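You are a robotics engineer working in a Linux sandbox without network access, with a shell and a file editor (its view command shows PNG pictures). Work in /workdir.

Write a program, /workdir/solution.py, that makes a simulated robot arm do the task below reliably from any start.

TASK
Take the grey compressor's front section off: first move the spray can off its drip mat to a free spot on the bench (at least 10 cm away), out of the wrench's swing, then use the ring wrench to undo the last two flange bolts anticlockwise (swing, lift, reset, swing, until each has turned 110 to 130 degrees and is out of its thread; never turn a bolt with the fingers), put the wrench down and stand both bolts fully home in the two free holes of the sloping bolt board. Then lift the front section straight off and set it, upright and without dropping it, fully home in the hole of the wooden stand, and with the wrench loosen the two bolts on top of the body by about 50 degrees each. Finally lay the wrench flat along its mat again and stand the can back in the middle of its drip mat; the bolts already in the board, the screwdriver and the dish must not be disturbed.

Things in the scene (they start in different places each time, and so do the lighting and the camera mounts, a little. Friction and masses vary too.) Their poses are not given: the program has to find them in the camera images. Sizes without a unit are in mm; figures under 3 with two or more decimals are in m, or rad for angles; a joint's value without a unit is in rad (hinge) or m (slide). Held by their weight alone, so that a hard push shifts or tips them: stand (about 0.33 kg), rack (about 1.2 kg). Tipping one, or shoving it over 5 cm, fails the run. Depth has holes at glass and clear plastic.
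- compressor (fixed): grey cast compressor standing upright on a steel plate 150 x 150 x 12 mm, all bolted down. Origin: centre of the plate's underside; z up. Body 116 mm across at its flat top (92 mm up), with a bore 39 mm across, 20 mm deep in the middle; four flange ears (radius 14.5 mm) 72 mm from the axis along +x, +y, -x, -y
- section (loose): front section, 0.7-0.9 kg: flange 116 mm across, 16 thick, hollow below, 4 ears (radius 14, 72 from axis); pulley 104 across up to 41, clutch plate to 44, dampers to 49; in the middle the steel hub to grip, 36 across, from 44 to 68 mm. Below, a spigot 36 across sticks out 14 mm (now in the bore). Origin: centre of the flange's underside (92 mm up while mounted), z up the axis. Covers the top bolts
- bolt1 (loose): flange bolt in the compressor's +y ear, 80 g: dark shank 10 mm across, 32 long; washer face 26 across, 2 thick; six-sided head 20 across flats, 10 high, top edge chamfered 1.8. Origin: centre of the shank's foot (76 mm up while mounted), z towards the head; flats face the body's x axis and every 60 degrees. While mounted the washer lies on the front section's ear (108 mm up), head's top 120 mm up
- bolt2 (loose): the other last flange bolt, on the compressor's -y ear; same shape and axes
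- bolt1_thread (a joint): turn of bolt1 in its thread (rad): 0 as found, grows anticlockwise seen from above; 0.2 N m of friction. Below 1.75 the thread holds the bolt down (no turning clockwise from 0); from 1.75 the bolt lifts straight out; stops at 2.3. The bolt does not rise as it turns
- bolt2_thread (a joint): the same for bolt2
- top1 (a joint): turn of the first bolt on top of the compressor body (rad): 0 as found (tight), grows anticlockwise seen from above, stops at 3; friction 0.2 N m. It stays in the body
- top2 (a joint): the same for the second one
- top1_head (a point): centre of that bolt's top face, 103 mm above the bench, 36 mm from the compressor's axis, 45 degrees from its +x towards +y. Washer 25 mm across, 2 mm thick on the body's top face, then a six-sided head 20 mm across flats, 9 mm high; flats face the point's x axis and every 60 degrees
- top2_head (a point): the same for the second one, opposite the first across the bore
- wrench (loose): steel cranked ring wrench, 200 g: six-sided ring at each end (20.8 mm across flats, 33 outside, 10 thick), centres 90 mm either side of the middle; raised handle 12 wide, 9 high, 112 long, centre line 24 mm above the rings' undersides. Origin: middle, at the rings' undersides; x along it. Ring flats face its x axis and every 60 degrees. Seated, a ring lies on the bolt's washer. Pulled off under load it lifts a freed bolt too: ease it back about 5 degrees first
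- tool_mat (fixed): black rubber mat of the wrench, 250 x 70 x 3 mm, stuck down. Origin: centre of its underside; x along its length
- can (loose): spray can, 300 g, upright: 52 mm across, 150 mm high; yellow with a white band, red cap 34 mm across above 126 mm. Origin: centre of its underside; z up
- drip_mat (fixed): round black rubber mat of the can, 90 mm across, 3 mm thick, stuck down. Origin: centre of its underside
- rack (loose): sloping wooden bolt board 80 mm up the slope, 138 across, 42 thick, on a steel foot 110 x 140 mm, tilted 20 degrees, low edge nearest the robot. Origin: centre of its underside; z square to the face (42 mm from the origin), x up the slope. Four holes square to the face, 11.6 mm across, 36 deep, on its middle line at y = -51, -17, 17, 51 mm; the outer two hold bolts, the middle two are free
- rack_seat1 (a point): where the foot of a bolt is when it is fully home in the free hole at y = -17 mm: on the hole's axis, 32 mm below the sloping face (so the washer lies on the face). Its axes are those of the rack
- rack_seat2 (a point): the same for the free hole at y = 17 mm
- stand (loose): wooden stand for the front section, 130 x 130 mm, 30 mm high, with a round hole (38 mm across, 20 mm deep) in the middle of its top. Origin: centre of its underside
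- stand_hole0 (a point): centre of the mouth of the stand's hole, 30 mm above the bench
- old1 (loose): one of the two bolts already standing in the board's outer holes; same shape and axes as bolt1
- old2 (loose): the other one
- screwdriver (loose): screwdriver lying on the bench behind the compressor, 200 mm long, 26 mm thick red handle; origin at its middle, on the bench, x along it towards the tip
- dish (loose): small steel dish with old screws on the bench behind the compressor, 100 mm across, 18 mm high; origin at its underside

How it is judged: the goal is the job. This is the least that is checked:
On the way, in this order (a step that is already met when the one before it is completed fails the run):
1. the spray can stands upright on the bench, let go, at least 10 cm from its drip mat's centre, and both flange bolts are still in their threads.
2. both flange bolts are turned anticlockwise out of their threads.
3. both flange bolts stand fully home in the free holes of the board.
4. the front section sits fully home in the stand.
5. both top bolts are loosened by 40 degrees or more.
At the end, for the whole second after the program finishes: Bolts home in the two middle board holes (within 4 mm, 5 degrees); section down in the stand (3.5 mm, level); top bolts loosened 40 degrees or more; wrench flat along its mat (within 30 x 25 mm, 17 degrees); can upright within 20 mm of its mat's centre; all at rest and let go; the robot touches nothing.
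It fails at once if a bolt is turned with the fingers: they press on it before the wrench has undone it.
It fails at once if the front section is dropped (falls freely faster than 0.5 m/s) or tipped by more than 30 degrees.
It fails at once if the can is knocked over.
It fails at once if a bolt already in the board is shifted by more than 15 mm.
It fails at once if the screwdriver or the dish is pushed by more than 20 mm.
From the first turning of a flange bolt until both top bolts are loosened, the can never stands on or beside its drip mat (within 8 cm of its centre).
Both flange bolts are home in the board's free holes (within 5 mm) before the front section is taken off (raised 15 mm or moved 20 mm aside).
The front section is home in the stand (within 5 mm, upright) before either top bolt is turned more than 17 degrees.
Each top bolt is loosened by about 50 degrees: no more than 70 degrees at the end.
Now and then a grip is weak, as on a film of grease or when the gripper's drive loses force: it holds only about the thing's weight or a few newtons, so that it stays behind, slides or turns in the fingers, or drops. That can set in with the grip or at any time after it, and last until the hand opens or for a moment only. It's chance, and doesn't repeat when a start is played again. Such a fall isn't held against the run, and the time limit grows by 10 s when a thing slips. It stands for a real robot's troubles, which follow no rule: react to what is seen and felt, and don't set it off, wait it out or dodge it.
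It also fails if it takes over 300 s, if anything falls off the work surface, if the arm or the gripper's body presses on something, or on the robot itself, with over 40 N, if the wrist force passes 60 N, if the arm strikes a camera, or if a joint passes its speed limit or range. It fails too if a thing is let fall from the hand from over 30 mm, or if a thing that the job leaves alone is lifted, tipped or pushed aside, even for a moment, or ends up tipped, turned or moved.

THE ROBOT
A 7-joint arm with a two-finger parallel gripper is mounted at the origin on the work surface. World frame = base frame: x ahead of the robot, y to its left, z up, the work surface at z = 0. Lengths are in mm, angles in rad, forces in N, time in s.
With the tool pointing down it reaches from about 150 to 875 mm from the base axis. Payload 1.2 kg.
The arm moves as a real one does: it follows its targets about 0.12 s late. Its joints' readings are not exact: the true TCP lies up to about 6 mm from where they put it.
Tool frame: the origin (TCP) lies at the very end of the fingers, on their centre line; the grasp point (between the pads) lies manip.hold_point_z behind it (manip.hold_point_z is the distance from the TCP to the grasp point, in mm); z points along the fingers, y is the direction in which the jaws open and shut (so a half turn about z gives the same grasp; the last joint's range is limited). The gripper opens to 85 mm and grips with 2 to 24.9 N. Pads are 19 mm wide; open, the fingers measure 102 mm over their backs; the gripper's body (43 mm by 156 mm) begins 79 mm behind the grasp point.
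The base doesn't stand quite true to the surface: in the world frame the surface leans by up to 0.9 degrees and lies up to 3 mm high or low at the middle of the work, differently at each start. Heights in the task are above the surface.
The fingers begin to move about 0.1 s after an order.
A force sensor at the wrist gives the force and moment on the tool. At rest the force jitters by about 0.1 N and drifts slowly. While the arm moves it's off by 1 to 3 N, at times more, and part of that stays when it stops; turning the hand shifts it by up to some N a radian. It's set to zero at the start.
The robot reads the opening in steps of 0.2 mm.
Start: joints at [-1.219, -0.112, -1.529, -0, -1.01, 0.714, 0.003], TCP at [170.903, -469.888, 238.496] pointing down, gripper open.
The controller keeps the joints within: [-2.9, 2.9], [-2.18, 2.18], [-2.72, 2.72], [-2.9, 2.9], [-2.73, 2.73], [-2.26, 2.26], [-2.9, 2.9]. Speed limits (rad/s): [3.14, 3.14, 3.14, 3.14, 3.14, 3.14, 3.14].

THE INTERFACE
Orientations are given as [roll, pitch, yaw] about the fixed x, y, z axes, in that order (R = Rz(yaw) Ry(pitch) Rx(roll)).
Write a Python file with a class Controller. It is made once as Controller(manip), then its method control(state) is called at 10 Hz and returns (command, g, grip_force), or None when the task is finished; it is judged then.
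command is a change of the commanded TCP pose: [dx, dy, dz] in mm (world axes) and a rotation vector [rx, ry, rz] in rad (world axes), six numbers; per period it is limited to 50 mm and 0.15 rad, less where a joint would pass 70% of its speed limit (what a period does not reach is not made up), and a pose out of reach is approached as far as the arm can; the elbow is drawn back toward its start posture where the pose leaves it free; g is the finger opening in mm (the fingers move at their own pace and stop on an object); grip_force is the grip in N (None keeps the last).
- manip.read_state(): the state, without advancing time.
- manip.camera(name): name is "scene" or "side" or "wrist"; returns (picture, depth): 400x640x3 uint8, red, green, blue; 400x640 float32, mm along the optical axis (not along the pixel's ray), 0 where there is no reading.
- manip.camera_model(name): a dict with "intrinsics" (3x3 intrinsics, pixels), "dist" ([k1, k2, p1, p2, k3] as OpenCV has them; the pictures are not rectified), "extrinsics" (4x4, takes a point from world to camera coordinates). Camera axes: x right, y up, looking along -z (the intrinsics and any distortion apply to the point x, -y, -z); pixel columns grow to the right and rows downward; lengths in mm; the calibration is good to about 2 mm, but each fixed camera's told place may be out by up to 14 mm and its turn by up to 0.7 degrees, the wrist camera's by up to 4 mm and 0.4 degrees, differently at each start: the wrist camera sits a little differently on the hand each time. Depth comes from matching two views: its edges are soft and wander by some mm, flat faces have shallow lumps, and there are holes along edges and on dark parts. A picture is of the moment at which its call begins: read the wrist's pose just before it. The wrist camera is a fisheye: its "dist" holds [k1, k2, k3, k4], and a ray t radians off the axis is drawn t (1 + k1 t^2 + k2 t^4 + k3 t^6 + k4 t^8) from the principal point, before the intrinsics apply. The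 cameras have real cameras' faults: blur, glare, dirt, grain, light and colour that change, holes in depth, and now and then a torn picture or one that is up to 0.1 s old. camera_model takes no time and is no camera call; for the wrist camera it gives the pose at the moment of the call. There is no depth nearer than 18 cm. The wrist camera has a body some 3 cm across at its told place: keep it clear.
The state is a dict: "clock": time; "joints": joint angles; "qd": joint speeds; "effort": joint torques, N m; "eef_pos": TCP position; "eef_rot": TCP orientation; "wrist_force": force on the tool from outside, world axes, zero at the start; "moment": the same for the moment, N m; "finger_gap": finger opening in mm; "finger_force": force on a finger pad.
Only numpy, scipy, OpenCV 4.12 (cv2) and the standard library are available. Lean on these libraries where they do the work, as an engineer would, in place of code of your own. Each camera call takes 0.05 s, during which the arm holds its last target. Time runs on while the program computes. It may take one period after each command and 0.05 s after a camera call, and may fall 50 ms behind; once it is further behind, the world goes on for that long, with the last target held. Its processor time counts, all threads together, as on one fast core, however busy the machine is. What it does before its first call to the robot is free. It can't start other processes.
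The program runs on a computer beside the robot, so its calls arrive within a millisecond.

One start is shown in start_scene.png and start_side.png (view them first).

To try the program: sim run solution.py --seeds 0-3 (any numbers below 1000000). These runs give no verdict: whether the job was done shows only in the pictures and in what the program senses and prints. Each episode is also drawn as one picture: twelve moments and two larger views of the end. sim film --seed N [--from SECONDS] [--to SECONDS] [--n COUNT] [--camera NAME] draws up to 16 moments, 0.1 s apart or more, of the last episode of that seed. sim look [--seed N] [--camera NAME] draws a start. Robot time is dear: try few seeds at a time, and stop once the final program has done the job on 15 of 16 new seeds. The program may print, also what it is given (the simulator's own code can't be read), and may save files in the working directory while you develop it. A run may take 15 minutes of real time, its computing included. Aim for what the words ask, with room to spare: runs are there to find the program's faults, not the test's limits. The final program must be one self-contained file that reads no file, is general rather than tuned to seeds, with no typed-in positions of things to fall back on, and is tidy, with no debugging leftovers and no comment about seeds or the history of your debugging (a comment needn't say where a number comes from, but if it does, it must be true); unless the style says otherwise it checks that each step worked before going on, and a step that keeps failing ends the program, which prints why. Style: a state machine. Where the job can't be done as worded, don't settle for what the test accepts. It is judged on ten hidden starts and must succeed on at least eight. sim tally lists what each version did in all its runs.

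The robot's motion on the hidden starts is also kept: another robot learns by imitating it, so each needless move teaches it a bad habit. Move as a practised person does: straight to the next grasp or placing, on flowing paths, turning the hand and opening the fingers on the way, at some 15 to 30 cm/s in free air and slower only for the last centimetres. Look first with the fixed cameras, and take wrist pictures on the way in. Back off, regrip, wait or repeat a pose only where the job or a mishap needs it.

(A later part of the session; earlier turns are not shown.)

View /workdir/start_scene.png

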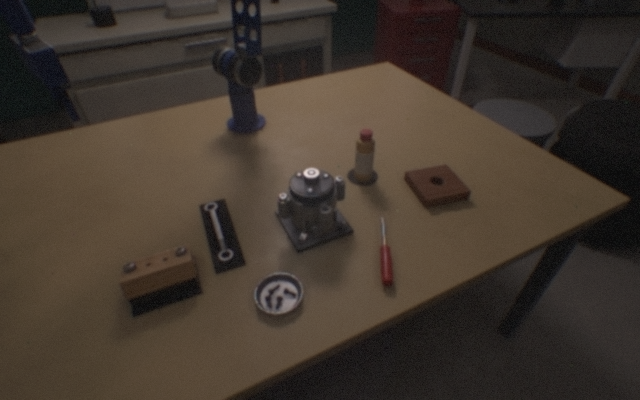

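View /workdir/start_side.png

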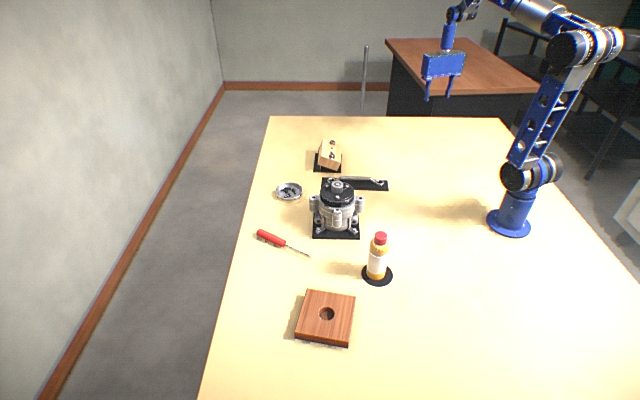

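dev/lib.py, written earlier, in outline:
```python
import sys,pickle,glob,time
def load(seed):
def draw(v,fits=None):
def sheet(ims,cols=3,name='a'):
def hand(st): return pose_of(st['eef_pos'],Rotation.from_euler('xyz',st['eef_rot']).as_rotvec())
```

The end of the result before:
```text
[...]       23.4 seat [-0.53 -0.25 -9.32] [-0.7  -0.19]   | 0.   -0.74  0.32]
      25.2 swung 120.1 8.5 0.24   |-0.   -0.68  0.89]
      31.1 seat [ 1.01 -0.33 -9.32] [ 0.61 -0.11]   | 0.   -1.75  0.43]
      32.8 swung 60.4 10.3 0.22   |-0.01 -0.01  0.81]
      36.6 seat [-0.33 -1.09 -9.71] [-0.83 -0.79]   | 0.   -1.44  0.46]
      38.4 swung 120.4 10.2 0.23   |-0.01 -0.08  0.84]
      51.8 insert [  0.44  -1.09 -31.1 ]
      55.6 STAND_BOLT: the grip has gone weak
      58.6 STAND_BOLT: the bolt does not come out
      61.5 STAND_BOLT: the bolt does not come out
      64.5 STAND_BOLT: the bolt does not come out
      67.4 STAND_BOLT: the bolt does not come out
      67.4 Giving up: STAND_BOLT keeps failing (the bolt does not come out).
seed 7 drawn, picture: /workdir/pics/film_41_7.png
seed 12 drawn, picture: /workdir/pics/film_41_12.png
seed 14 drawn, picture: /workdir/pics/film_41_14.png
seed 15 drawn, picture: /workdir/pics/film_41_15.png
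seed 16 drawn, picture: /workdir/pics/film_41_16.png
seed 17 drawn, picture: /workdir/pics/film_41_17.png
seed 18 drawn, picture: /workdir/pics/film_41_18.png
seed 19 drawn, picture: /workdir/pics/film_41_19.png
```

```bash
cd /workdir; sed -n '/51.8/,$p' data/out19.txt | head -30; python3 dev/lib.py tr 19 54.8 59.3; echo; sed -n '/ 4[5-9]\./,/ 70.0/p' data/out7.txt;  python3 dev/lib.py tr 7 49.2 52.6; python3 dev/lib.py v 19 54 62
```

View /workdir/pics/a.png

```text
      10.8 wrench on mat [ 6.26 -0.56  0.  ] 0.05138033272287923
      14.7 comp [577.78  22.1   -0.67] -11.20431831286836 [-7.67  6.71 -0.95]
      15.8 spot [ 0.8  -0.56] flats -1.8312112231435393
      15.8    ring [-87.36  -0.5   13.17] [-0.    0.45  0.25]
      16.7    ring [-87.49  -0.64  12.51] [0.   0.01 0.34]
      16.7 hover False
      18.2    ring [-87.6   -0.72  12.  ] [ 0.   -0.33  0.38]
      18.2 seat [ 1.34 -0.55 -9.46] [ 1.16 -0.31]
      19.9    ring [-87.58  -1.56  12.02] [-0.   -0.32  0.93]
      19.9 swung 60.0 8.6 0.24
      22.2    ring [-87.55  -0.72  12.43] [-0.   -0.04  0.47]
      22.2 hover [-1.3 -0.4]
      23.4    ring [-87.77  -0.64  11.38] [ 0.   -0.74  0.32]
      23.4 seat [-0.53 -0.25 -9.32] [-0.7  -0.19]
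      25.2    ring [-87.73  -1.52  11.47] [-0.   -0.68  0.89]
      25.2 swung 120.1 8.5 0.24
      28.8 spot [-1.06 -0.28] flats -1.1668018087059948
      28.8    ring [-87.39  -0.79  13.09] [-0.    0.39  0.32]
      29.7    ring [-87.47  -0.83  12.72] [-0.    0.14  0.36]
      29.7 hover [0.42 0.21]
      31.1    ring [-88.18  -0.89   9.86] [ 0.   -1.75  0.43]
      31.1 seat [ 1.01 -0.33 -9.32] [ 0.61 -0.11]
      32.8    ring [-87.46  -1.38  12.49] [-0.01 -0.01  0.81]
      32.8 swung 60.4 10.3 0.22
      35.1    ring [-87.49  -0.72  12.75] [-0.    0.17  0.29]
      35.1 hover [-0.87 -0.92]
      36.6    ring [-88.06  -0.96  10.33] [ 0.   -1.44  0.46]
      36.6 seat [-0.33 -1.09 -9.71] [-0.83 -0.79]
      38.4    ring [-87.48  -1.42  12.38] [-0.01 -0.08  0.84]
      38.4 swung 120.4 10.2 0.23
54.88 564.1 -50.8 131.0 h-101.1 |e   0.5   0.4   8.8 |r   0.1   0.0   0.0 |F  -0.7   0.4   0.1 |M  -0.01   0.01  -0.01 |32.1 0.0
54.98 563.9 -50.1 123.0 h-101.1 |e   0.4   0.0   7.8 |r  -0.0   0.0   0.0 |F  -0.3   0.5   0.1 |M  -0.01   0.03   0.01 |32.1 0.0
55.08 563.8 -49.6 116.0 h-101.1 |e   0.3  -0.2   5.0 |r  -0.0  -0.0   0.0 |F  -0.6   0.0   0.0 |M  -0.01   0.02   0.01 |32.1 0.0
55.18 563.9 -49.3 111.7 h-101.1 |e   0.1  -0.3   2.0 |r  -0.1  -0.0   0.0 |F  -0.2  -0.0   0.3 |M  -0.00   0.01   0.01 |32.1 0.0
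55.28 564.1 -49.2 110.0 h-101.1 |e   0.0  -0.1   0.3 |r  -0.0   0.0   0.0 |F  -0.3   0.3  -0.0 |M  -0.02   0.01   0.00 |32.1 0.0
55.38 564.4 -49.2 109.8 h-101.1 |e  -0.0   0.2   0.1 |r   0.0   0.0   0.0 |F  -0.3   0.4  -0.1 |M  -0.02   0.02  -0.00 |24.0 18.9
55.48 564.7 -49.4 110.9 h-101.2 |e   0.0   0.6   1.2 |r   0.1  -0.0  -0.0 |F  -0.5  -0.3   8.1 |M  -0.10   0.05  -0.02 |19.4 57.6
55.63 564.7 -49.4 111.4 h-101.2 |e   0.0   0.6   1.0 |r   0.0  -0.0  -0.0 |F  -0.2  -1.3  11.5 |M  -0.28  -0.03  -0.03 |19.9 11.0
55.73 564.7 -49.4 111.4 h-101.2 |e   0.0  -0.0   0.1 |r  -0.0   0.0  -0.0 |F  -0.3  -0.8   9.5 |M  -0.20   0.01  -0.01 |19.9 9.6
55.83 564.7 -49.4 111.5 h-101.2 |e   0.3   0.1   0.7 |r  -0.0  -0.0  -0.0 |F  -0.0  -0.6   8.5 |M  -0.17  -0.01  -0.02 |19.9 9.6
55.93 564.7 -49.4 111.5 h-101.2 |e   0.5   0.2   1.2 |r   0.0  -0.0  -0.0 |F   0.1  -0.5   8.6 |M  -0.15  -0.04  -0.02 |19.9 9.8
56.03 564.7 -49.4 111.5 h-101.2 |e   0.7   0.3   1.8 |r   0.0  -0.0  -0.1 |F   0.1  -0.7   8.4 |M  -0.17  -0.03  -0.01 |19.9 9.8
56.13 564.7 -49.4 111.5 h-101.2 |e   0.7   0.3   1.8 |r   0.0  -0.0  -0.1 |F  -0.1  -0.9   8.4 |M  -0.20  -0.05  -0.01 |19.9 9.8
56.23 567.9 -49.8 111.5 h-100.8 |e   0.6   3.6   1.8 |r   0.6   0.0   0.3 |F  -0.4   1.2   4.9 |M   0.08  -0.00  -0.00 |27.7 2.5
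56.33 567.1 -49.7 111.0 h-101.0 |e   0.6   2.7   0.3 |r   0.4   0.0   0.1 |F  -0.3   0.8   1.0 |M   0.08   0.01   0.00 |31.4 0.5
56.43 563.5 -48.8 110.7 h-101.0 |e   0.1  -1.0  -3.6 |r  -0.2  -0.0   0.2 |F  -0.3  -0.0   0.0 |M  -0.00   0.02   0.01 |31.9 0.0
56.53 561.8 -48.6 110.7 h-101.0 |e  -0.4  -2.5 -11.2 |r  -0.5  -0.1   0.1 |F  -0.5  -0.1  -0.2 |M  -0.00   0.03  -0.00 |31.9 0.0
56.63 561.4 -48.5 116.1 h-101.0 |e  -1.2  -2.9 -14.8 |r  -0.6  -0.1   0.2 |F  -0.1   0.2  -0.3 |M  -0.01   0.01  -0.00 |32.1 0.0
56.73 562.9 -49.3 126.2 h-101.0 |e  -1.5  -1.2 -12.2 |r  -0.3  -0.0   0.1 |F  -0.4  -0.2  -0.1 |M   0.00   0.01   0.00 |32.1 0.0
56.83 563.9 -50.3 135.4 h-101.0 |e  -1.1  -0.0  -6.7 |r  -0.0  -0.0   0.1 |F  -0.5  -0.4  -0.0 |M   0.00   0.02  -0.01 |32.1 0.0
56.93 563.9 -51.0 140.5 h-101.1 |e  -0.6   0.2  -2.6 |r   0.0  -0.0   0.1 |F  -0.3   0.1  -0.2 |M   0.01   0.02   0.01 |32.1 0.0
57.13 563.6 -51.4 142.6 h-101.1 |e  -0.0  -0.0   0.9 |r  -0.0  -0.0   0.0 |F  -0.3   0.3  -0.3 |M  -0.01   0.01   0.00 |32.1 0.0
57.23 563.8 -51.5 142.6 h-101.1 |e   0.2   0.2   5.0 |r   0.0   0.0   0.0 |F  -0.2   0.1  -0.1 |M  -0.01   0.02  -0.01 |32.1 0.0
57.33 565.1 -51.6 141.5 h-101.1 |e   0.6   1.6  11.0 |r   0.3   0.0   0.0 |F  -0.0   0.2  -0.0 |M   0.01   0.03  -0.00 |32.1 0.0
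57.43 566.0 -51.7 135.2 h-101.2 |e   1.1   2.7  13.0 |r   0.5   0.0  -0.0 |F   0.0   0.5  -0.1 |M   0.01   0.02  -0.01 |32.1 0.0
57.53 564.8 -50.9 125.9 h-101.2 |e   1.3   1.3  10.7 |r   0.2   0.0  -0.1 |F  -0.2  -0.3  -0.4 |M  -0.02   0.02  -0.00 |32.1 0.0
57.63 563.8 -50.1 117.7 h-101.2 |e   1.0   0.1   6.7 |r   0.0   0.0  -0.1 |F  -0.2  -0.3  -0.1 |M  -0.00   0.03  -0.00 |32.1 0.0
57.73 563.7 -49.5 112.5 h-101.2 |e   0.6  -0.1   2.9 |r  -0.0   0.0  -0.0 |F  -0.1   0.1  -0.3 |M   0.00   0.01   0.01 |32.1 0.0
57.83 563.8 -49.1 110.4 h-101.2 |e   0.3  -0.1   0.7 |r  -0.0   0.0  -0.0 |F  -0.1   0.2  -0.1 |M  -0.00   0.01   0.01 |32.1 0.0
57.93 564.1 -49.0 110.0 h-101.1 |e   0.1   0.1   0.3 |r   0.0   0.0  -0.0 |F  -0.2   0.4   3.8 |M  -0.05  -0.02  -0.01 |24.0 6.8
58.03 564.5 -49.2 111.1 h-101.5 |e   0.2   0.6   1.4 |r   0.1   0.0  -0.4 |F  -0.9  -0.5   7.6 |M  -0.06   0.13  -0.02 |19.4 49.6
58.18 564.5 -49.2 111.0 h-101.5 |e   0.2   0.6   0.6 |r   0.1   0.0  -0.3 |F  -0.3  -0.5   9.5 |M  -0.12  -0.02  -0.01 |19.4 49.9
58.28 564.5 -49.2 111.1 h-101.5 |e   0.2   0.6  -0.8 |r   0.1   0.0  -0.3 |F  -0.1  -0.4   8.3 |M  -0.09  -0.02  -0.02 |19.4 49.8
58.38 564.5 -49.2 111.1 h-101.5 |e   0.3   0.6  -3.0 |r   0.0   0.0  -0.3 |F  -0.0   0.1   5.6 |M  -0.00  -0.03  -0.01 |19.4 49.4
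58.48 564.4 -49.2 111.2 h-101.5 |e   0.3   0.5  -6.5 |r   0.0   0.0  -0.3 |F  -0.2   0.8   1.2 |M   0.11   0.01  -0.00 |19.4 49.0
58.58 563.7 -48.7 112.6 h-101.4 |e   0.1  -0.4 -10.8 |r  -0.1   0.0  -0.2 |F  -0.5   1.8  -2.0 |M   0.40   0.04  -0.01 |19.4 48.7
58.68 563.7 -48.7 116.8 h-101.3 |e  -0.1   0.1   4.2 |r   0.0  -0.0   0.1 |F   0.1   1.1  -0.1 |M   0.20  -0.01  -0.02 |19.4 48.7
58.78 563.8 -48.8 116.3 h-101.3 |e   0.1  -0.0   4.6 |r  -0.0  -0.0  -0.0 |F  -0.0   0.4  -0.6 |M   0.02  -0.01  -0.01 |19.4 48.7
58.88 563.9 -48.8 114.9 h-101.3 |e   0.3  -0.2   4.2 |r   0.0   0.0  -0.1 |F   0.2   0.4  -0.7 |M  -0.00  -0.04   0.01 |19.4 48.6
58.98 564.2 -48.8 113.2 h-101.3 |e   0.5  -0.1   3.5 |r   0.0   0.0  -0.2 |F   0.4   0.3  -0.7 |M  -0.00  -0.05   0.01 |19.4 48.6
59.08 564.3 -48.8 111.5 h-101.2 |e   0.5   0.0   1.8 |r   0.0   0.0  -0.1 |F   0.2   0.0  -0.7 |M  -0.00  -0.04  -0.01 |19.4 48.6
59.18 566.8 -49.1 111.7 h-101.0 |e   0.3   2.6   2.0 |r   0.4   0.0   0.1 |F  -0.5   1.7   1.4 |M   0.12  -0.01   0.01 |27.5 0.7
59.28 563.2 -48.2 110.5 h-100.8 |e   0.1  -1.1  -0.2 |r  -0.2  -0.0   0.3 |F  -0.3  -0.3  -0.2 |M  -0.06   0.01  -0.00 |31.4 0.0

      45.4 bolt [0.58 0.91] turned 122.03861187573658
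      46.5    head [-0.56 -0.07 -8.5 ]
      49.2 rack [ 561.19 -361.87   61.3 ] -8.774379411662508 [-5.92  6.7  60.28]
      49.2    head [-0.56 -0.24 -8.36]
      50.1    head [-0.56 -0.25 -8.39]
      50.1 drift [0.48 0.08]
      51.1    head [-0.56 -0.29 -8.05]
      51.1 insert [ 1.05 -2.68 -1.18]
      51.5    head [-0.56 -0.28 -8.35]
      51.5 drift [ 0.26 -1.09]
      52.5    head [-0.56 -0.27 -8.22]
      52.5 insert [ 2.69 -3.31 -1.17]
      52.9    head [-0.56 -0.29 -8.4 ]
      52.9 drift [ 0.63 -0.5 ]
      54.0    head [-0.56 -0.28 -8.17]
      54.0 insert [ 2.51 -4.17 -1.13]
      54.4    head [-0.56 -0.26 -8.39]
      54.4 drift [ 0.24 -0.04]
      55.4    head [-0.56 -0.32 -8.25]
      55.4 insert [ 0.96 -2.72 -1.82]
      55.8    head [-0.56 -0.29 -8.36]
      55.8 drift [0.   0.03]
      58.1    head [-0.56 -0.23 -8.58]
      58.1 insert [  1.29  -1.   -31.96]
      61.0 bolt [1.1  0.48] turned 117.17446044978591
      62.1    head [-0.58 -0.13 -8.5 ]
      65.8 rack [ 563.92 -363.9    61.27] -8.738163745644322 [-3.19  4.67 60.25]
      65.8    head [-0.58 -0.22 -8.28]
      66.6    head [-0.58 -0.28 -8.17]
      66.6 drift [-0.11 -0.22]
      67.8    head [-0.58 -0.25 -8.15]
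      67.8 insert [ 1.87 -1.78  0.94]
      68.2    head [-0.58 -0.27 -8.22]
      68.2 drift [-0.05  0.02]
      70.0    head [-0.58 -0.24 -8.43]
      98.0 swung 49.6 7.9 0.26
     101.0 wrench down True [0.45 0.77 0.34]
     109.9 can [0.32 1.7  0.07]
     109.9 Job done.
49.42 545.9 -318.2 141.8 h-99.1 |e  -1.6   0.5   1.2 |r  -0.0  -0.0   0.1 |F   0.5  -0.3  -0.3 |M  -0.24  -0.01  -0.01 |19.4 24.9
49.52 548.5 -315.1 140.8 h-98.9 |e  -8.0   3.0   2.6 |r   0.1   0.2   0.2 |F  -0.1  -0.7  -0.3 |M  -0.23   0.06  -0.01 |19.4 24.9
49.62 547.6 -319.7 137.5 h-98.9 |e  -9.3   3.5   5.7 |r  -0.1  -0.2   0.1 |F  -0.8  -0.9  -0.2 |M  -0.23   0.03   0.00 |19.4 24.9
49.72 545.8 -327.3 131.1 h-98.6 |e  -8.4   2.8   8.1 |r  -0.2  -0.5   0.1 |F  -0.1  -0.1  -0.2 |M  -0.24  -0.02   0.00 |19.4 24.9
49.82 545.2 -334.2 122.9 h-98.5 |e  -6.5   1.9   9.1 |r  -0.2  -0.4   0.0 |F   1.2  -0.3  -0.6 |M  -0.25  -0.03  -0.00 |19.4 24.9
49.92 544.9 -340.6 114.2 h-98.5 |e  -2.1   0.1   7.8 |r  -0.1  -0.3  -0.1 |F   0.3  -0.2  -0.6 |M  -0.25  -0.03   0.01 |19.4 24.9
50.02 544.3 -345.9 107.3 h-98.7 |e   3.2  -2.0   5.5 |r  -0.1  -0.2  -0.4 |F   0.7  -0.8  -0.7 |M  -0.27  -0.08   0.01 |19.4 24.9
50.12 546.4 -345.3 103.3 h-98.5 |e   2.3  -1.6   2.4 |r  -0.1  -0.1  -0.2 |F   0.8  -0.7  -0.5 |M  -0.25  -0.03   0.00 |19.4 24.9
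50.27 550.0 -341.8 101.5 h-98.2 |e  -0.6  -0.6   1.8 |r   0.0   0.1   0.1 |F  -0.7  -0.0  -0.2 |M  -0.21   0.07   0.00 |19.4 24.9
50.37 551.0 -341.8  99.9 h-98.2 |e  -1.7   0.2   1.8 |r   0.0   0.1   0.1 |F   0.5  -0.5  -0.5 |M  -0.24  -0.04  -0.00 |19.4 24.9
50.47 551.4 -342.4  98.1 h-98.2 |e  -1.7   0.4   1.1 |r  -0.0   0.1   0.1 |F   0.2  -0.5  -0.6 |M  -0.25  -0.01   0.00 |19.4 24.9
50.57 551.8 -342.7  97.0 h-98.2 |e  -1.5   0.5   0.7 |r  -0.0   0.0   0.1 |F  -0.0  -0.5  -0.4 |M  -0.26  -0.03   0.00 |19.4 24.9
50.67 552.0 -343.2  96.5 h-98.2 |e  -1.0   0.6   0.6 |r   0.0   0.0   0.1 |F   0.3  -0.5  -0.5 |M  -0.26  -0.02  -0.00 |19.4 24.9
50.77 552.1 -343.6  96.0 h-98.2 |e  -0.4   0.7   2.3 |r   0.0  -0.0   0.1 |F   0.2  -1.0   1.4 |M  -0.31   0.00   0.00 |19.4 24.9
50.87 552.2 -344.4  95.6 h-98.3 |e   0.6   0.8   4.0 |r   0.1  -0.0   0.0 |F  -0.6  -1.4   5.8 |M  -0.43   0.17   0.01 |19.4 24.9
50.97 552.1 -345.9  95.0 h-98.5 |e   2.6   0.8   5.6 |r   0.1  -0.0  -0.2 |F  -1.3  -1.5   9.4 |M  -0.47   0.42   0.01 |19.4 24.9
51.07 552.7 -346.3  94.8 h-98.7 |e   2.9   1.3  -0.4 |r   0.3   0.1  -0.5 |F  -1.0  -1.2   6.2 |M  -0.37   0.35  -0.02 |19.4 24.9
51.22 552.7 -344.3  92.7 h-98.4 |e   0.9   0.2  -3.6 |r   0.1  -0.1  -0.1 |F   1.5  -0.6  -0.7 |M  -0.25  -0.30   0.01 |19.4 24.9
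51.32 551.2 -344.6  93.5 h-98.4 |e   1.3  -1.0  -5.0 |r  -0.0  -0.0  -0.1 |F   0.2   0.2  -1.2 |M  -0.04  -0.13   0.01 |19.4 24.9
51.42 549.5 -343.8  95.4 h-98.4 |e   0.7  -2.2  -5.1 |r  -0.2   0.1  -0.1 |F   0.2  -0.3  -0.8 |M  -0.21  -0.04  -0.00 |19.4 24.9
51.52 548.9 -341.5  97.2 h-98.2 |e  -1.5  -2.4  -4.4 |r  -0.3   0.2   0.0 |F   0.5  -0.8  -0.7 |M  -0.23  -0.05  -0.00 |19.4 24.9
51.67 548.7 -341.0  98.9 h-98.2 |e  -4.1  -3.4  -0.6 |r  -0.3   0.2   0.1 |F   0.9  -1.0  -1.0 |M  -0.27  -0.07   0.02 |19.4 24.9
51.77 550.3 -343.0 100.6 h-98.2 |e  -2.4  -1.0   2.4 |r  -0.0   0.0   0.1 |F   0.3  -0.3  -0.5 |M  -0.21  -0.03  -0.00 |19.4 24.9
51.87 551.0 -344.2  99.7 h-98.2 |e  -1.3  -0.2   2.6 |r  -0.0   0.0   0.1 |F   0.3  -0.5  -0.7 |M  -0.24  -0.00  -0.00 |19.4 24.9
51.97 551.4 -344.8  98.4 h-98.2 |e  -0.6   0.3   1.9 |r  -0.0   0.0   0.1 |F   0.3  -0.4  -0.6 |M  -0.26  -0.02   0.01 |19.4 24.9
52.07 552.1 -345.4  97.7 h-98.3 |e   0.5   1.1   3.2 |r   0.1  -0.0   0.0 |F   0.3  -0.6  -0.5 |M  -0.23  -0.02   0.01 |19.4 24.9
52.17 552.8 -346.1  96.5 h-98.3 |e   1.5   1.8   4.0 |r   0.1  -0.1   0.0 |F   0.2  -0.9  -0.7 |M  -0.25  -0.03   0.01 |19.4 24.9
52.27 553.2 -346.7  95.8 h-98.3 |e   2.5   2.3   5.4 |r   0.2  -0.1  -0.0 |F  -0.4  -1.5   4.8 |M  -0.41   0.10   0.01 |19.4 24.9
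52.37 553.3 -347.8  95.3 h-98.5 |e   4.0   2.6   7.1 |r   0.2  -0.2  -0.1 |F  -1.2  -1.8   9.2 |M  -0.46   0.38   0.01 |19.4 24.9
52.47 554.1 -348.2  95.2 h-98.7 |e   4.2   3.4  -0.5 |r   0.5  -0.1  -0.4 |F  -1.0  -0.9   6.8 |M  -0.32   0.29  -0.00 |19.4 24.9
```

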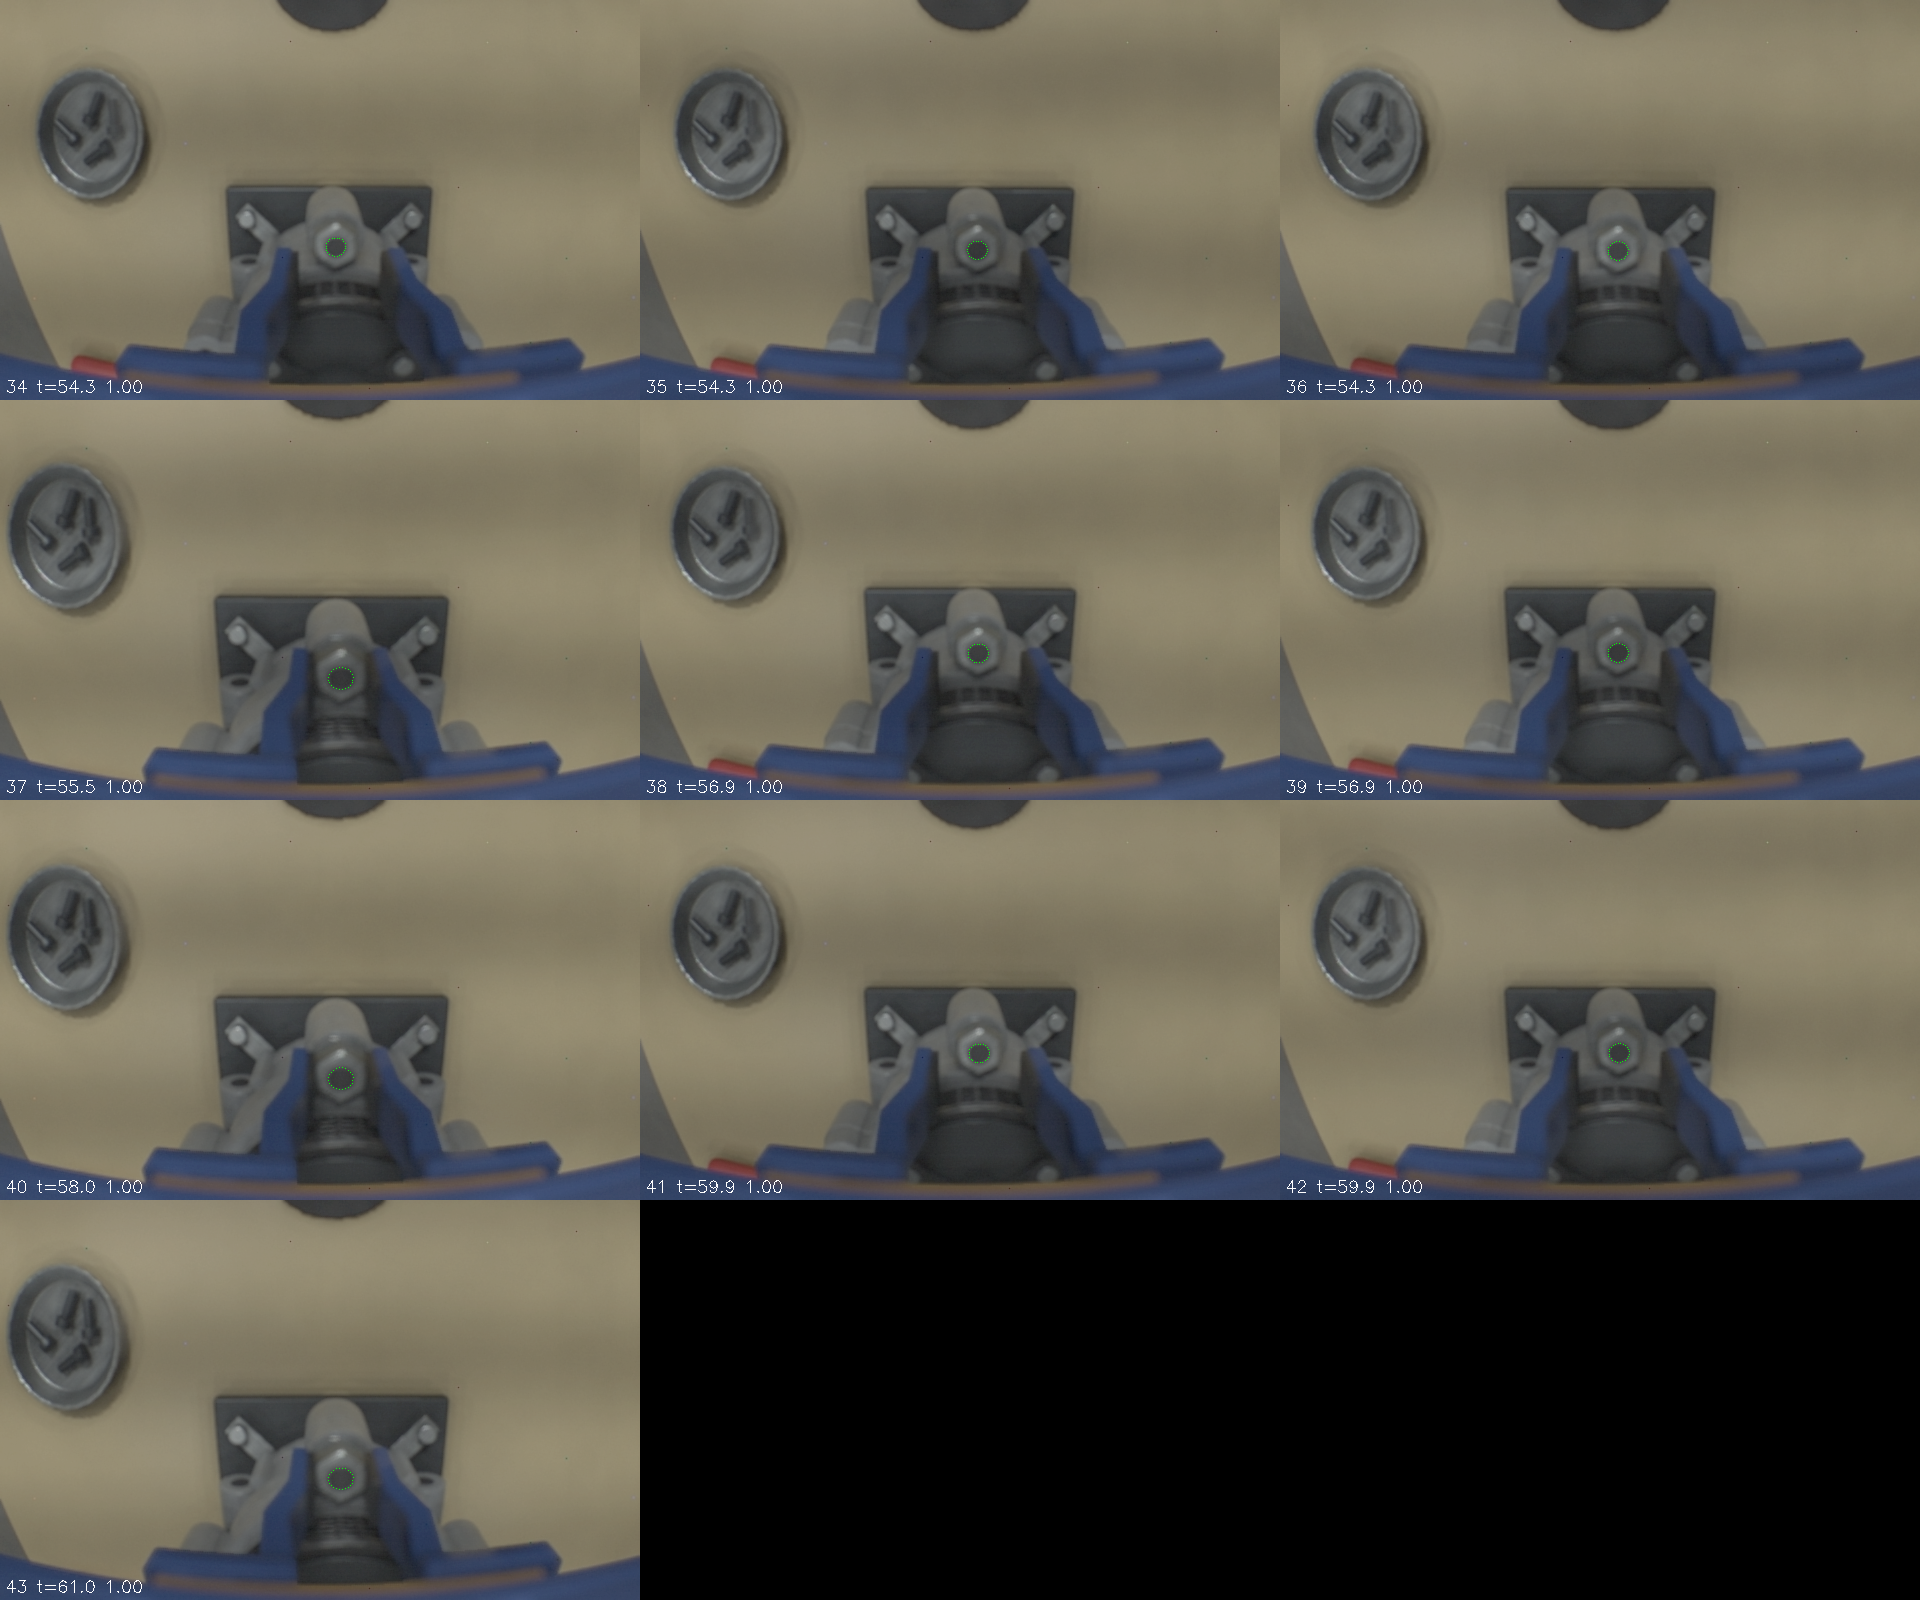

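```bash
cd /workdir; cat > dev/t12.py <<'E'
from lib import *
import re
NW=len(wrench_outline());NR=len(rack_marks());NS=len(box(65,65,0))+48
def sc(v,o,p):
    q=v.fit(o,p,(3,3,6,0,0,.02),(5,3,2)).pose
    return (inv(p)@q)[2,3], apply(inv(p),v.camera[:3,3])[2]
nums=lambda m:[float(x) for x in re.findall(r'-?\d+\.\d*',m)]
for sd in range(6,20):
    V,S,P=load(sd);o='%2d'%sd
    ts=[t for t,m in P if m.startswith('wrench on')]
    for t in (ts[0],ts[-1]):
        v=[v for v in V if abs(v.t-t)<.01][-1];f=max([f for f in v.fits if len(f[0]) in(NW,NW+30)],key=lambda f:f[3])
        o+=' W %4.1f'%sc(v,wrench_outline(),f[2])[0]
    t,m=[x for x in P if x[1].startswith('comp')][0];v=[v for v in V if abs(v.t-t)<.01][-1]
    hs=[f[2] for f in v.fits if len(f[0])==24 and f[3]>.7][-2:];d=norm((hs[0]-hs[1])[:3,3]);h=(v.camera-hs[0])[2,3]
    o+=' C %4.1f'%(h*(1-144/d))
    for t,m in [x for x in P if x[1].startswith('rack')][:2]:
        v=[v for v in V if abs(v.t-t)<.01][-1];f=[f for f in v.fits if len(f[0])==NR][-1]
        sp=[find_spot(v,f[2]@pose_of((0,y,12)),3) for y in(-51,51)]
        o+=' R %4.1f'%sc(v,rack_marks(),f[2])[0];side=np.sign(f[2][1,3])
    for t,m in [x for x in P if x[1].startswith('stand')][:1]:
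        v=[v for v in V if abs(v.t-t)<.01][-1];f=v.fits[-1];o+=' S %4.1f'%sc(v,f[0],f[2])[0]
    seats=[nums(m)[2] for t,m in P if m.startswith('seat')][:4]
    held=[nums(m)[2] for t,m in P if 'held' in m][:1]
    ins=[nums(m) for t,m in P if m.startswith('insert')]
    print(o,'seat %.1f'%np.median(seats),'held',np.round(65-np.array(held),1),' '.join('(%.1f %.1f %.1f)'%(a,b*side,c) for a,b,c in ins if c<-20),side)
E
python3 dev/t12.py;  sed -n '/ 6[5-9]\./,/ 77.9/p' data/out15.txt | grep -E '^ +[67][0-9]\.'; python3 dev/lib.py tr 15 69.8 77 
```

```text
      66.7 section [ 0.14 -0.26 51.15]
      69.4    held True [ 0.21 -0.23 65.69]
      69.4    held True [ 0.2  -0.22 65.71]
      69.4 stand [577.7  358.89   4.21] [-2.98 -8.15  7.91]
      71.0    held True [ 0.62 -0.2  65.87]
      71.0 drift [-0.92  0.11  0.  ]
      72.2    held True [-0.6  -0.17 65.92]
      72.2 home? [ 1.05 -3.73 41.74] 1.4005116450617485
      72.8    held True [ 0.22 -0.17 66.  ]
      72.8 drift [-0.78 -1.54 -0.03]
      74.1    held True [ 0.62 -0.18 65.92]
      74.1 home? [ 0.3   0.2  42.63] 0.1808035407887045
      74.6    held True [ 0.52 -0.18 65.95]
      74.6 drift [-0.43 -0.31 -0.01]
      75.6    held True [ 0.68 -0.19 65.9 ]
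      75.6 home? [ 1.82 -0.83 42.59] 0.1905017468997367
      76.1    held True [ 0.53 -0.18 65.98]
      76.1 drift [-0.62 -0.28 -0.01]
      77.9    held True [ 0.71 -0.16 65.99]
69.86 584.7 224.3 183.2 h-0.4 |e   2.9 -22.2   4.5 |r  -0.6  -0.0  -0.5 |F   1.3  -3.5  -8.8 |M  -0.63  -0.24   0.01 |35.6 24.9
69.96 582.6 240.9 178.8 h-0.2 |e   1.5 -24.4   6.0 |r  -0.4   0.2  -0.4 |F  -0.0  -1.6  -8.4 |M  -0.12  -0.00   0.01 |35.6 24.9
70.06 580.8 263.9 173.0 h0.0 |e   0.4 -21.7   6.6 |r  -0.1   0.2  -0.2 |F  -0.2  -0.3  -8.7 |M  -0.01  -0.01  -0.00 |35.6 24.9
70.16 580.0 287.4 166.9 h0.6 |e   0.2 -18.7   6.7 |r  -0.0  -0.1   0.2 |F   0.1   0.2  -8.6 |M   0.04  -0.05   0.00 |35.6 24.9
70.26 578.4 309.0 160.9 h0.9 |e  -0.7 -16.1   6.7 |r   0.0  -0.1   0.5 |F   0.1   1.0  -7.9 |M   0.13   0.05  -0.00 |35.6 24.9
70.36 577.7 325.9 154.5 h0.9 |e  -0.8 -14.8   6.8 |r  -0.1   0.0   0.4 |F  -0.2   0.2  -8.5 |M   0.07   0.03   0.01 |35.6 24.9
70.46 577.7 340.9 148.1 h0.8 |e  -0.3  -9.8   8.6 |r   0.0  -0.0   0.3 |F  -0.1   1.2  -8.4 |M   0.18  -0.02   0.00 |35.6 24.9
70.56 577.4 350.5 140.2 h0.7 |e  -0.4  -4.9  10.2 |r   0.0  -0.0   0.2 |F  -0.5   0.6  -9.3 |M   0.15  -0.01  -0.01 |35.6 24.9
70.66 578.0 355.3 133.1 h0.7 |e   0.3  -1.5  12.6 |r  -0.0  -0.0   0.1 |F  -1.0   0.0  -8.0 |M   0.06   0.05  -0.02 |35.6 24.9
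70.76 580.3 357.9 125.2 h0.6 |e   2.8   0.9  11.7 |r   0.2  -0.4   0.0 |F  -0.2   0.3  -8.7 |M   0.10  -0.06   0.00 |35.6 24.9
70.86 580.0 357.6 117.0 h0.5 |e   2.4   0.4   7.7 |r   0.1  -0.3  -0.0 |F  -0.0  -0.5  -8.9 |M   0.01  -0.07  -0.01 |35.6 24.9
70.96 577.0 355.9 111.0 h0.5 |e  -0.8  -1.4   3.1 |r  -0.2   0.2  -0.1 |F  -0.8  -0.6  -8.7 |M  -0.02   0.10  -0.00 |35.6 24.9
71.11 578.4 357.0 108.1 h0.5 |e   1.3  -1.1   2.3 |r   0.0   0.2  -0.2 |F  -0.0  -0.1  -7.5 |M  -0.04  -0.02   0.00 |35.6 24.9
71.21 579.4 358.9 105.7 h0.6 |e   2.9   0.9   2.1 |r   0.2  -0.2  -0.1 |F   0.8   0.2  -8.3 |M   0.08  -0.20   0.01 |35.6 24.9
71.31 576.2 357.9 102.7 h0.7 |e   0.3   0.7   0.6 |r  -0.0   0.2  -0.0 |F  -0.3   0.8  -8.4 |M   0.03   0.02   0.01 |35.6 24.9
71.41 574.5 356.5 100.2 h0.7 |e  -2.2  -0.8  -1.1 |r  -0.2   0.4  -0.0 |F  -0.9  -0.3  -9.2 |M  -0.08   0.10  -0.01 |35.6 24.9
71.51 576.1 357.5 100.3 h0.7 |e  -1.7  -0.4  -0.5 |r  -0.0   0.1  -0.0 |F  -0.4  -0.1  -8.1 |M   0.00   0.01  -0.00 |35.6 24.9
71.61 577.5 358.3 100.4 h0.7 |e  -0.2   0.5   0.1 |r   0.1  -0.1   0.0 |F  -0.3   0.1  -8.3 |M   0.04  -0.07  -0.01 |35.6 24.9
71.71 576.9 357.9 100.2 h0.7 |e  -0.1   0.5   0.4 |r   0.0  -0.0   0.0 |F  -0.6   0.0  -9.0 |M  -0.01  -0.01  -0.00 |35.6 24.9
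71.81 575.9 357.3 100.2 h0.7 |e  -1.0  -0.0   2.6 |r  -0.1   0.1   0.0 |F  -0.4  -0.3  -8.9 |M  -0.01   0.04  -0.02 |35.6 24.9
71.91 577.0 358.0 100.0 h0.7 |e  -0.4   0.4   4.6 |r   0.0  -0.0   0.0 |F  -0.3  -0.2  -8.0 |M  -0.00   0.05  -0.02 |35.6 24.9
72.01 579.3 359.3  98.3 h0.7 |e   2.2   1.9   5.0 |r   0.2  -0.4   0.0 |F  -0.6   0.1  -4.4 |M   0.05   0.03   0.01 |35.6 24.9
72.11 579.0 359.3  98.1 h0.9 |e   3.1   2.5   7.0 |r   0.2  -0.4   0.2 |F  -1.2   0.1   0.7 |M   0.08   0.10   0.03 |35.6 24.9
72.21 579.0 359.3  97.9 h0.9 |e   2.9   2.4  -0.3 |r   0.2  -0.4   0.2 |F  -1.8   0.1   3.8 |M   0.06   0.20  -0.01 |35.6 24.9
72.36 578.7 359.2  98.0 h0.8 |e   2.6   2.3  -1.1 |r   0.3  -0.5   0.1 |F  -0.8   0.6   0.9 |M   0.23   0.00   0.01 |35.6 24.9
72.46 578.0 359.1  97.9 h0.8 |e   1.6   2.0  -3.6 |r   0.2  -0.6   0.1 |F   0.5   2.0  -1.0 |M   0.50  -0.30   0.02 |35.6 24.9
72.56 574.0 355.2  97.3 h0.6 |e  -2.6  -2.0  -7.5 |r  -0.2  -0.1  -0.1 |F  -0.4   0.9  -7.7 |M   0.17  -0.21  -0.01 |35.6 24.9
72.66 570.1 352.0  98.4 h0.5 |e  -6.5  -5.3  -8.9 |r  -0.7   0.7  -0.3 |F  -0.8  -0.6  -8.8 |M  -0.12   0.12   0.00 |35.6 24.9
72.76 573.0 354.0 102.2 h0.7 |e  -3.8  -3.4  -6.0 |r  -0.4   0.4  -0.1 |F  -0.6  -0.3  -8.3 |M  -0.02  -0.02   0.00 |35.6 24.9
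72.91 577.3 357.1 106.5 h0.7 |e   0.2   0.4   0.6 |r   0.0   0.5   0.0 |F   0.4   0.7  -7.6 |M   0.11  -0.14  -0.00 |35.6 24.9
73.01 576.2 355.4 104.9 h0.7 |e  -0.5  -0.5   1.2 |r  -0.2   0.6  -0.0 |F  -0.7  -0.4  -8.3 |M  -0.05   0.03  -0.00 |35.6 24.9
73.11 577.5 355.5 103.2 h0.6 |e   0.8  -0.7   0.9 |r  -0.1   0.2  -0.1 |F  -0.6  -0.4  -8.4 |M  -0.03  -0.02  -0.01 |35.6 24.9
73.21 578.8 356.6 102.0 h0.6 |e   2.8   0.3   0.6 |r   0.1  -0.1  -0.1 |F   0.4   0.2  -8.4 |M   0.06  -0.14  -0.00 |35.6 24.9
73.31 576.8 356.1 101.3 h0.6 |e   1.7   0.3   0.4 |r   0.0   0.0  -0.0 |F   0.2   0.1  -8.4 |M   0.01   0.03  -0.00 |35.6 24.9
73.41 574.7 355.3 100.8 h0.7 |e  -0.7  -0.5   0.3 |r  -0.1   0.2  -0.0 |F  -0.6   0.1  -8.3 |M  -0.02   0.06   0.00 |35.6 24.9
73.51 575.0 355.6 100.4 h0.7 |e  -1.4  -0.5   0.5 |r  -0.1   0.1  -0.0 |F  -0.3  -0.2  -8.7 |M  -0.01   0.01  -0.01 |35.6 24.9
73.61 576.7 356.5 100.5 h0.7 |e  -0.0   0.3   1.1 |r   0.1  -0.2  -0.0 |F   0.1   0.2  -8.9 |M   0.03  -0.05  -0.00 |35.6 24.9
73.71 576.9 356.7 100.7 h0.7 |e   0.7   0.8   1.7 |r   0.1  -0.2  -0.0 |F  -0.3   0.2  -8.4 |M   0.02  -0.02  -0.01 |35.6 24.9
73.81 576.2 356.3 100.6 h0.7 |e   0.4   0.6   3.9 |r   0.1  -0.1  -0.0 |F  -0.4  -0.0  -7.8 |M  -0.01   0.00  -0.01 |35.6 24.9
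73.91 575.9 356.1  99.1 h0.7 |e   0.0   0.4   4.5 |r   0.1  -0.1   0.0 |F  -0.3   0.1  -8.4 |M  -0.02  -0.00  -0.01 |35.6 24.9
74.01 576.0 356.1  98.8 h0.7 |e  -0.1   0.2   6.4 |r   0.1  -0.1   0.0 |F  -1.5  -0.4  -2.9 |M  -0.07   0.21  -0.01 |35.6 24.9
74.11 576.1 356.2  98.7 h0.4 |e   0.0   0.4  -0.0 |r   0.1  -0.1  -0.3 |F  -2.1  -0.8  -0.7 |M  -0.18   0.32  -0.02 |35.6 24.9
74.26 575.9 356.2  98.7 h0.6 |e  -0.1   0.1  -1.6 |r   0.1  -0.0  -0.1 |F  -1.3  -0.4  -1.9 |M  -0.03   0.19  -0.00 |35.6 24.9
74.36 575.8 356.1  98.8 h0.7 |e  -0.2  -0.5  -4.7 |r   0.0   0.1  -0.1 |F  -0.5   0.4  -4.5 |M   0.10   0.02  -0.01 |35.6 24.9
74.46 575.9 356.1  98.9 h0.8 |e  -0.0  -1.1  -7.6 |r  -0.0   0.1   0.0 |F   0.5   0.2  -8.7 |M   0.05  -0.09  -0.00 |35.6 24.9
74.56 573.8 355.0 100.1 h0.9 |e  -2.1  -2.3  -8.1 |r  -0.3   0.5   0.0 |F  -0.0  -0.2  -8.4 |M   0.00   0.03  -0.02 |35.6 24.9
74.71 574.1 356.0 102.5 h0.8 |e  -2.0  -1.9  -3.4 |r  -0.3   0.4   0.1 |F   0.1  -0.3  -8.4 |M   0.00   0.01  -0.00 |35.6 24.9
74.81 576.4 357.7 103.5 h0.8 |e   0.1  -0.3  -0.3 |r  -0.0   0.0   0.0 |F   0.3   0.2  -8.1 |M   0.07  -0.12  -0.00 |35.6 24.9
74.91 576.2 357.6 103.4 h0.8 |e   0.7   0.2   1.1 |r  -0.0   0.0   0.0 |F  -0.3   0.0  -8.7 |M   0.01  -0.01  -0.01 |35.6 24.9
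75.01 575.7 357.3 103.9 h0.8 |e   0.6   0.2   2.4 |r  -0.1   0.1   0.0 |F  -0.5  -0.4  -8.8 |M  -0.04   0.05   0.00 |35.6 24.9
75.11 577.2 358.2 103.8 h0.8 |e   2.0   1.1   4.5 |r   0.1  -0.2   0.0 |F  -0.1  -0.1  -8.1 |M  -0.00   0.01   0.00 |35.6 24.9
75.21 578.0 358.7 101.8 h0.8 |e   3.5   2.1   3.0 |r   0.2  -0.4   0.0 |F   0.2   0.3  -8.5 |M   0.08  -0.14   0.00 |35.6 24.9
75.31 575.3 357.0  99.7 h0.8 |e   0.9   0.8   3.1 |r   0.0  -0.0   0.0 |F  -0.4   0.0  -8.3 |M   0.01   0.01  -0.00 |35.6 24.9
75.41 574.2 356.4  98.6 h0.9 |e  -0.5  -0.3   4.3 |r  -0.1   0.1   0.2 |F  -1.0  -0.8  -3.9 |M  -0.19   0.16   0.00 |35.6 24.9
75.51 575.0 357.0  98.6 h0.5 |e  -0.4  -0.2   6.5 |r   0.0  -0.1  -0.2 |F  -2.0  -1.3  -1.2 |M  -0.24   0.30  -0.03 |35.6 24.9
75.61 576.0 357.6  98.7 h0.6 |e   0.5   0.3   0.1 |r   0.1  -0.3  -0.2 |F  -1.5  -0.8  -1.2 |M  -0.18   0.23  -0.01 |35.6 24.9
75.76 575.7 357.5  98.6 h0.7 |e   0.4   0.5  -1.6 |r   0.1  -0.2  -0.1 |F  -1.0  -0.1  -2.9 |M   0.04   0.07  -0.01 |35.6 24.9
75.86 575.6 357.5  98.7 h0.7 |e   0.7   0.8  -4.7 |r   0.1  -0.1  -0.1 |F  -0.6   0.1  -4.0 |M   0.07   0.00  -0.00 |35.6 24.9
75.96 574.8 356.9  98.8 h0.9 |e   0.2   0.6  -7.7 |r   0.0   0.1   0.1 |F   0.0   0.6  -7.6 |M   0.10  -0.18   0.01 |35.6 24.9
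76.06 570.6 354.4  99.7 h1.1 |e  -3.7  -1.6  -8.3 |r  -0.4   0.8   0.2 |F  -1.1  -0.5  -8.5 |M  -0.02   0.09  -0.00 |35.6 24.9
76.21 572.9 355.4 103.8 h1.0 |e  -1.8  -0.9  -2.0 |r  -0.2   0.2   0.2 |F  -0.1  -0.2  -8.2 |M  -0.01  -0.02  -0.02 |35.6 24.9
76.31 575.3 357.0 105.3 h0.9 |e   0.7   0.8   1.6 |r   0.1  -0.2   0.2 |F   0.3   0.4  -7.8 |M   0.07  -0.12   0.00 |35.6 24.9
76.41 573.9 356.2 105.0 h0.8 |e   0.4   0.7   2.7 |r  -0.1   0.1   0.1 |F  -0.1  -0.0  -8.9 |M   0.02   0.02   0.01 |35.6 24.9
76.51 574.3 356.4 104.7 h0.8 |e   0.8   0.9   4.7 |r  -0.0  -0.0   0.1 |F  -0.3  -0.3  -8.3 |M  -0.03   0.03  -0.00 |35.6 24.9
76.61 576.4 357.8 103.3 h0.8 |e   3.1   2.4   3.6 |r   0.3  -0.5   0.1 |F  -0.0   0.5  -8.3 |M   0.10  -0.10  -0.01 |35.6 24.9
76.71 575.0 356.7 101.5 h0.8 |e   2.3   1.9   2.4 |r   0.1  -0.3   0.1 |F  -0.4  -0.0  -8.2 |M   0.01   0.02  -0.01 |35.6 24.9
76.81 572.4 354.8  99.2 h0.7 |e  -0.4  -0.1   2.4 |r  -0.1   0.1   0.0 |F  -0.9  -0.4  -8.5 |M  -0.04   0.06  -0.00 |35.6 24.9
76.91 572.2 354.6  97.4 h0.7 |e  -1.5  -1.1   2.8 |r  -0.1   0.1   0.0 |F  -0.4  -0.4  -8.7 |M  -0.03   0.03   0.01 |35.6 24.9
Traceback (most recent call last):
  File "/workdir/dev/t12.py", line 18, in <module>
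    v=[v for v in V if abs(v.t-t)<.01][-1];f=[f for f in v.fits if len(f[0])==NR][-1]
                                             ~~~~~~~~~~~~~~~~~~~~~~~~~~~~~~~~~~~~^^^^
IndexError: list index out of range
```

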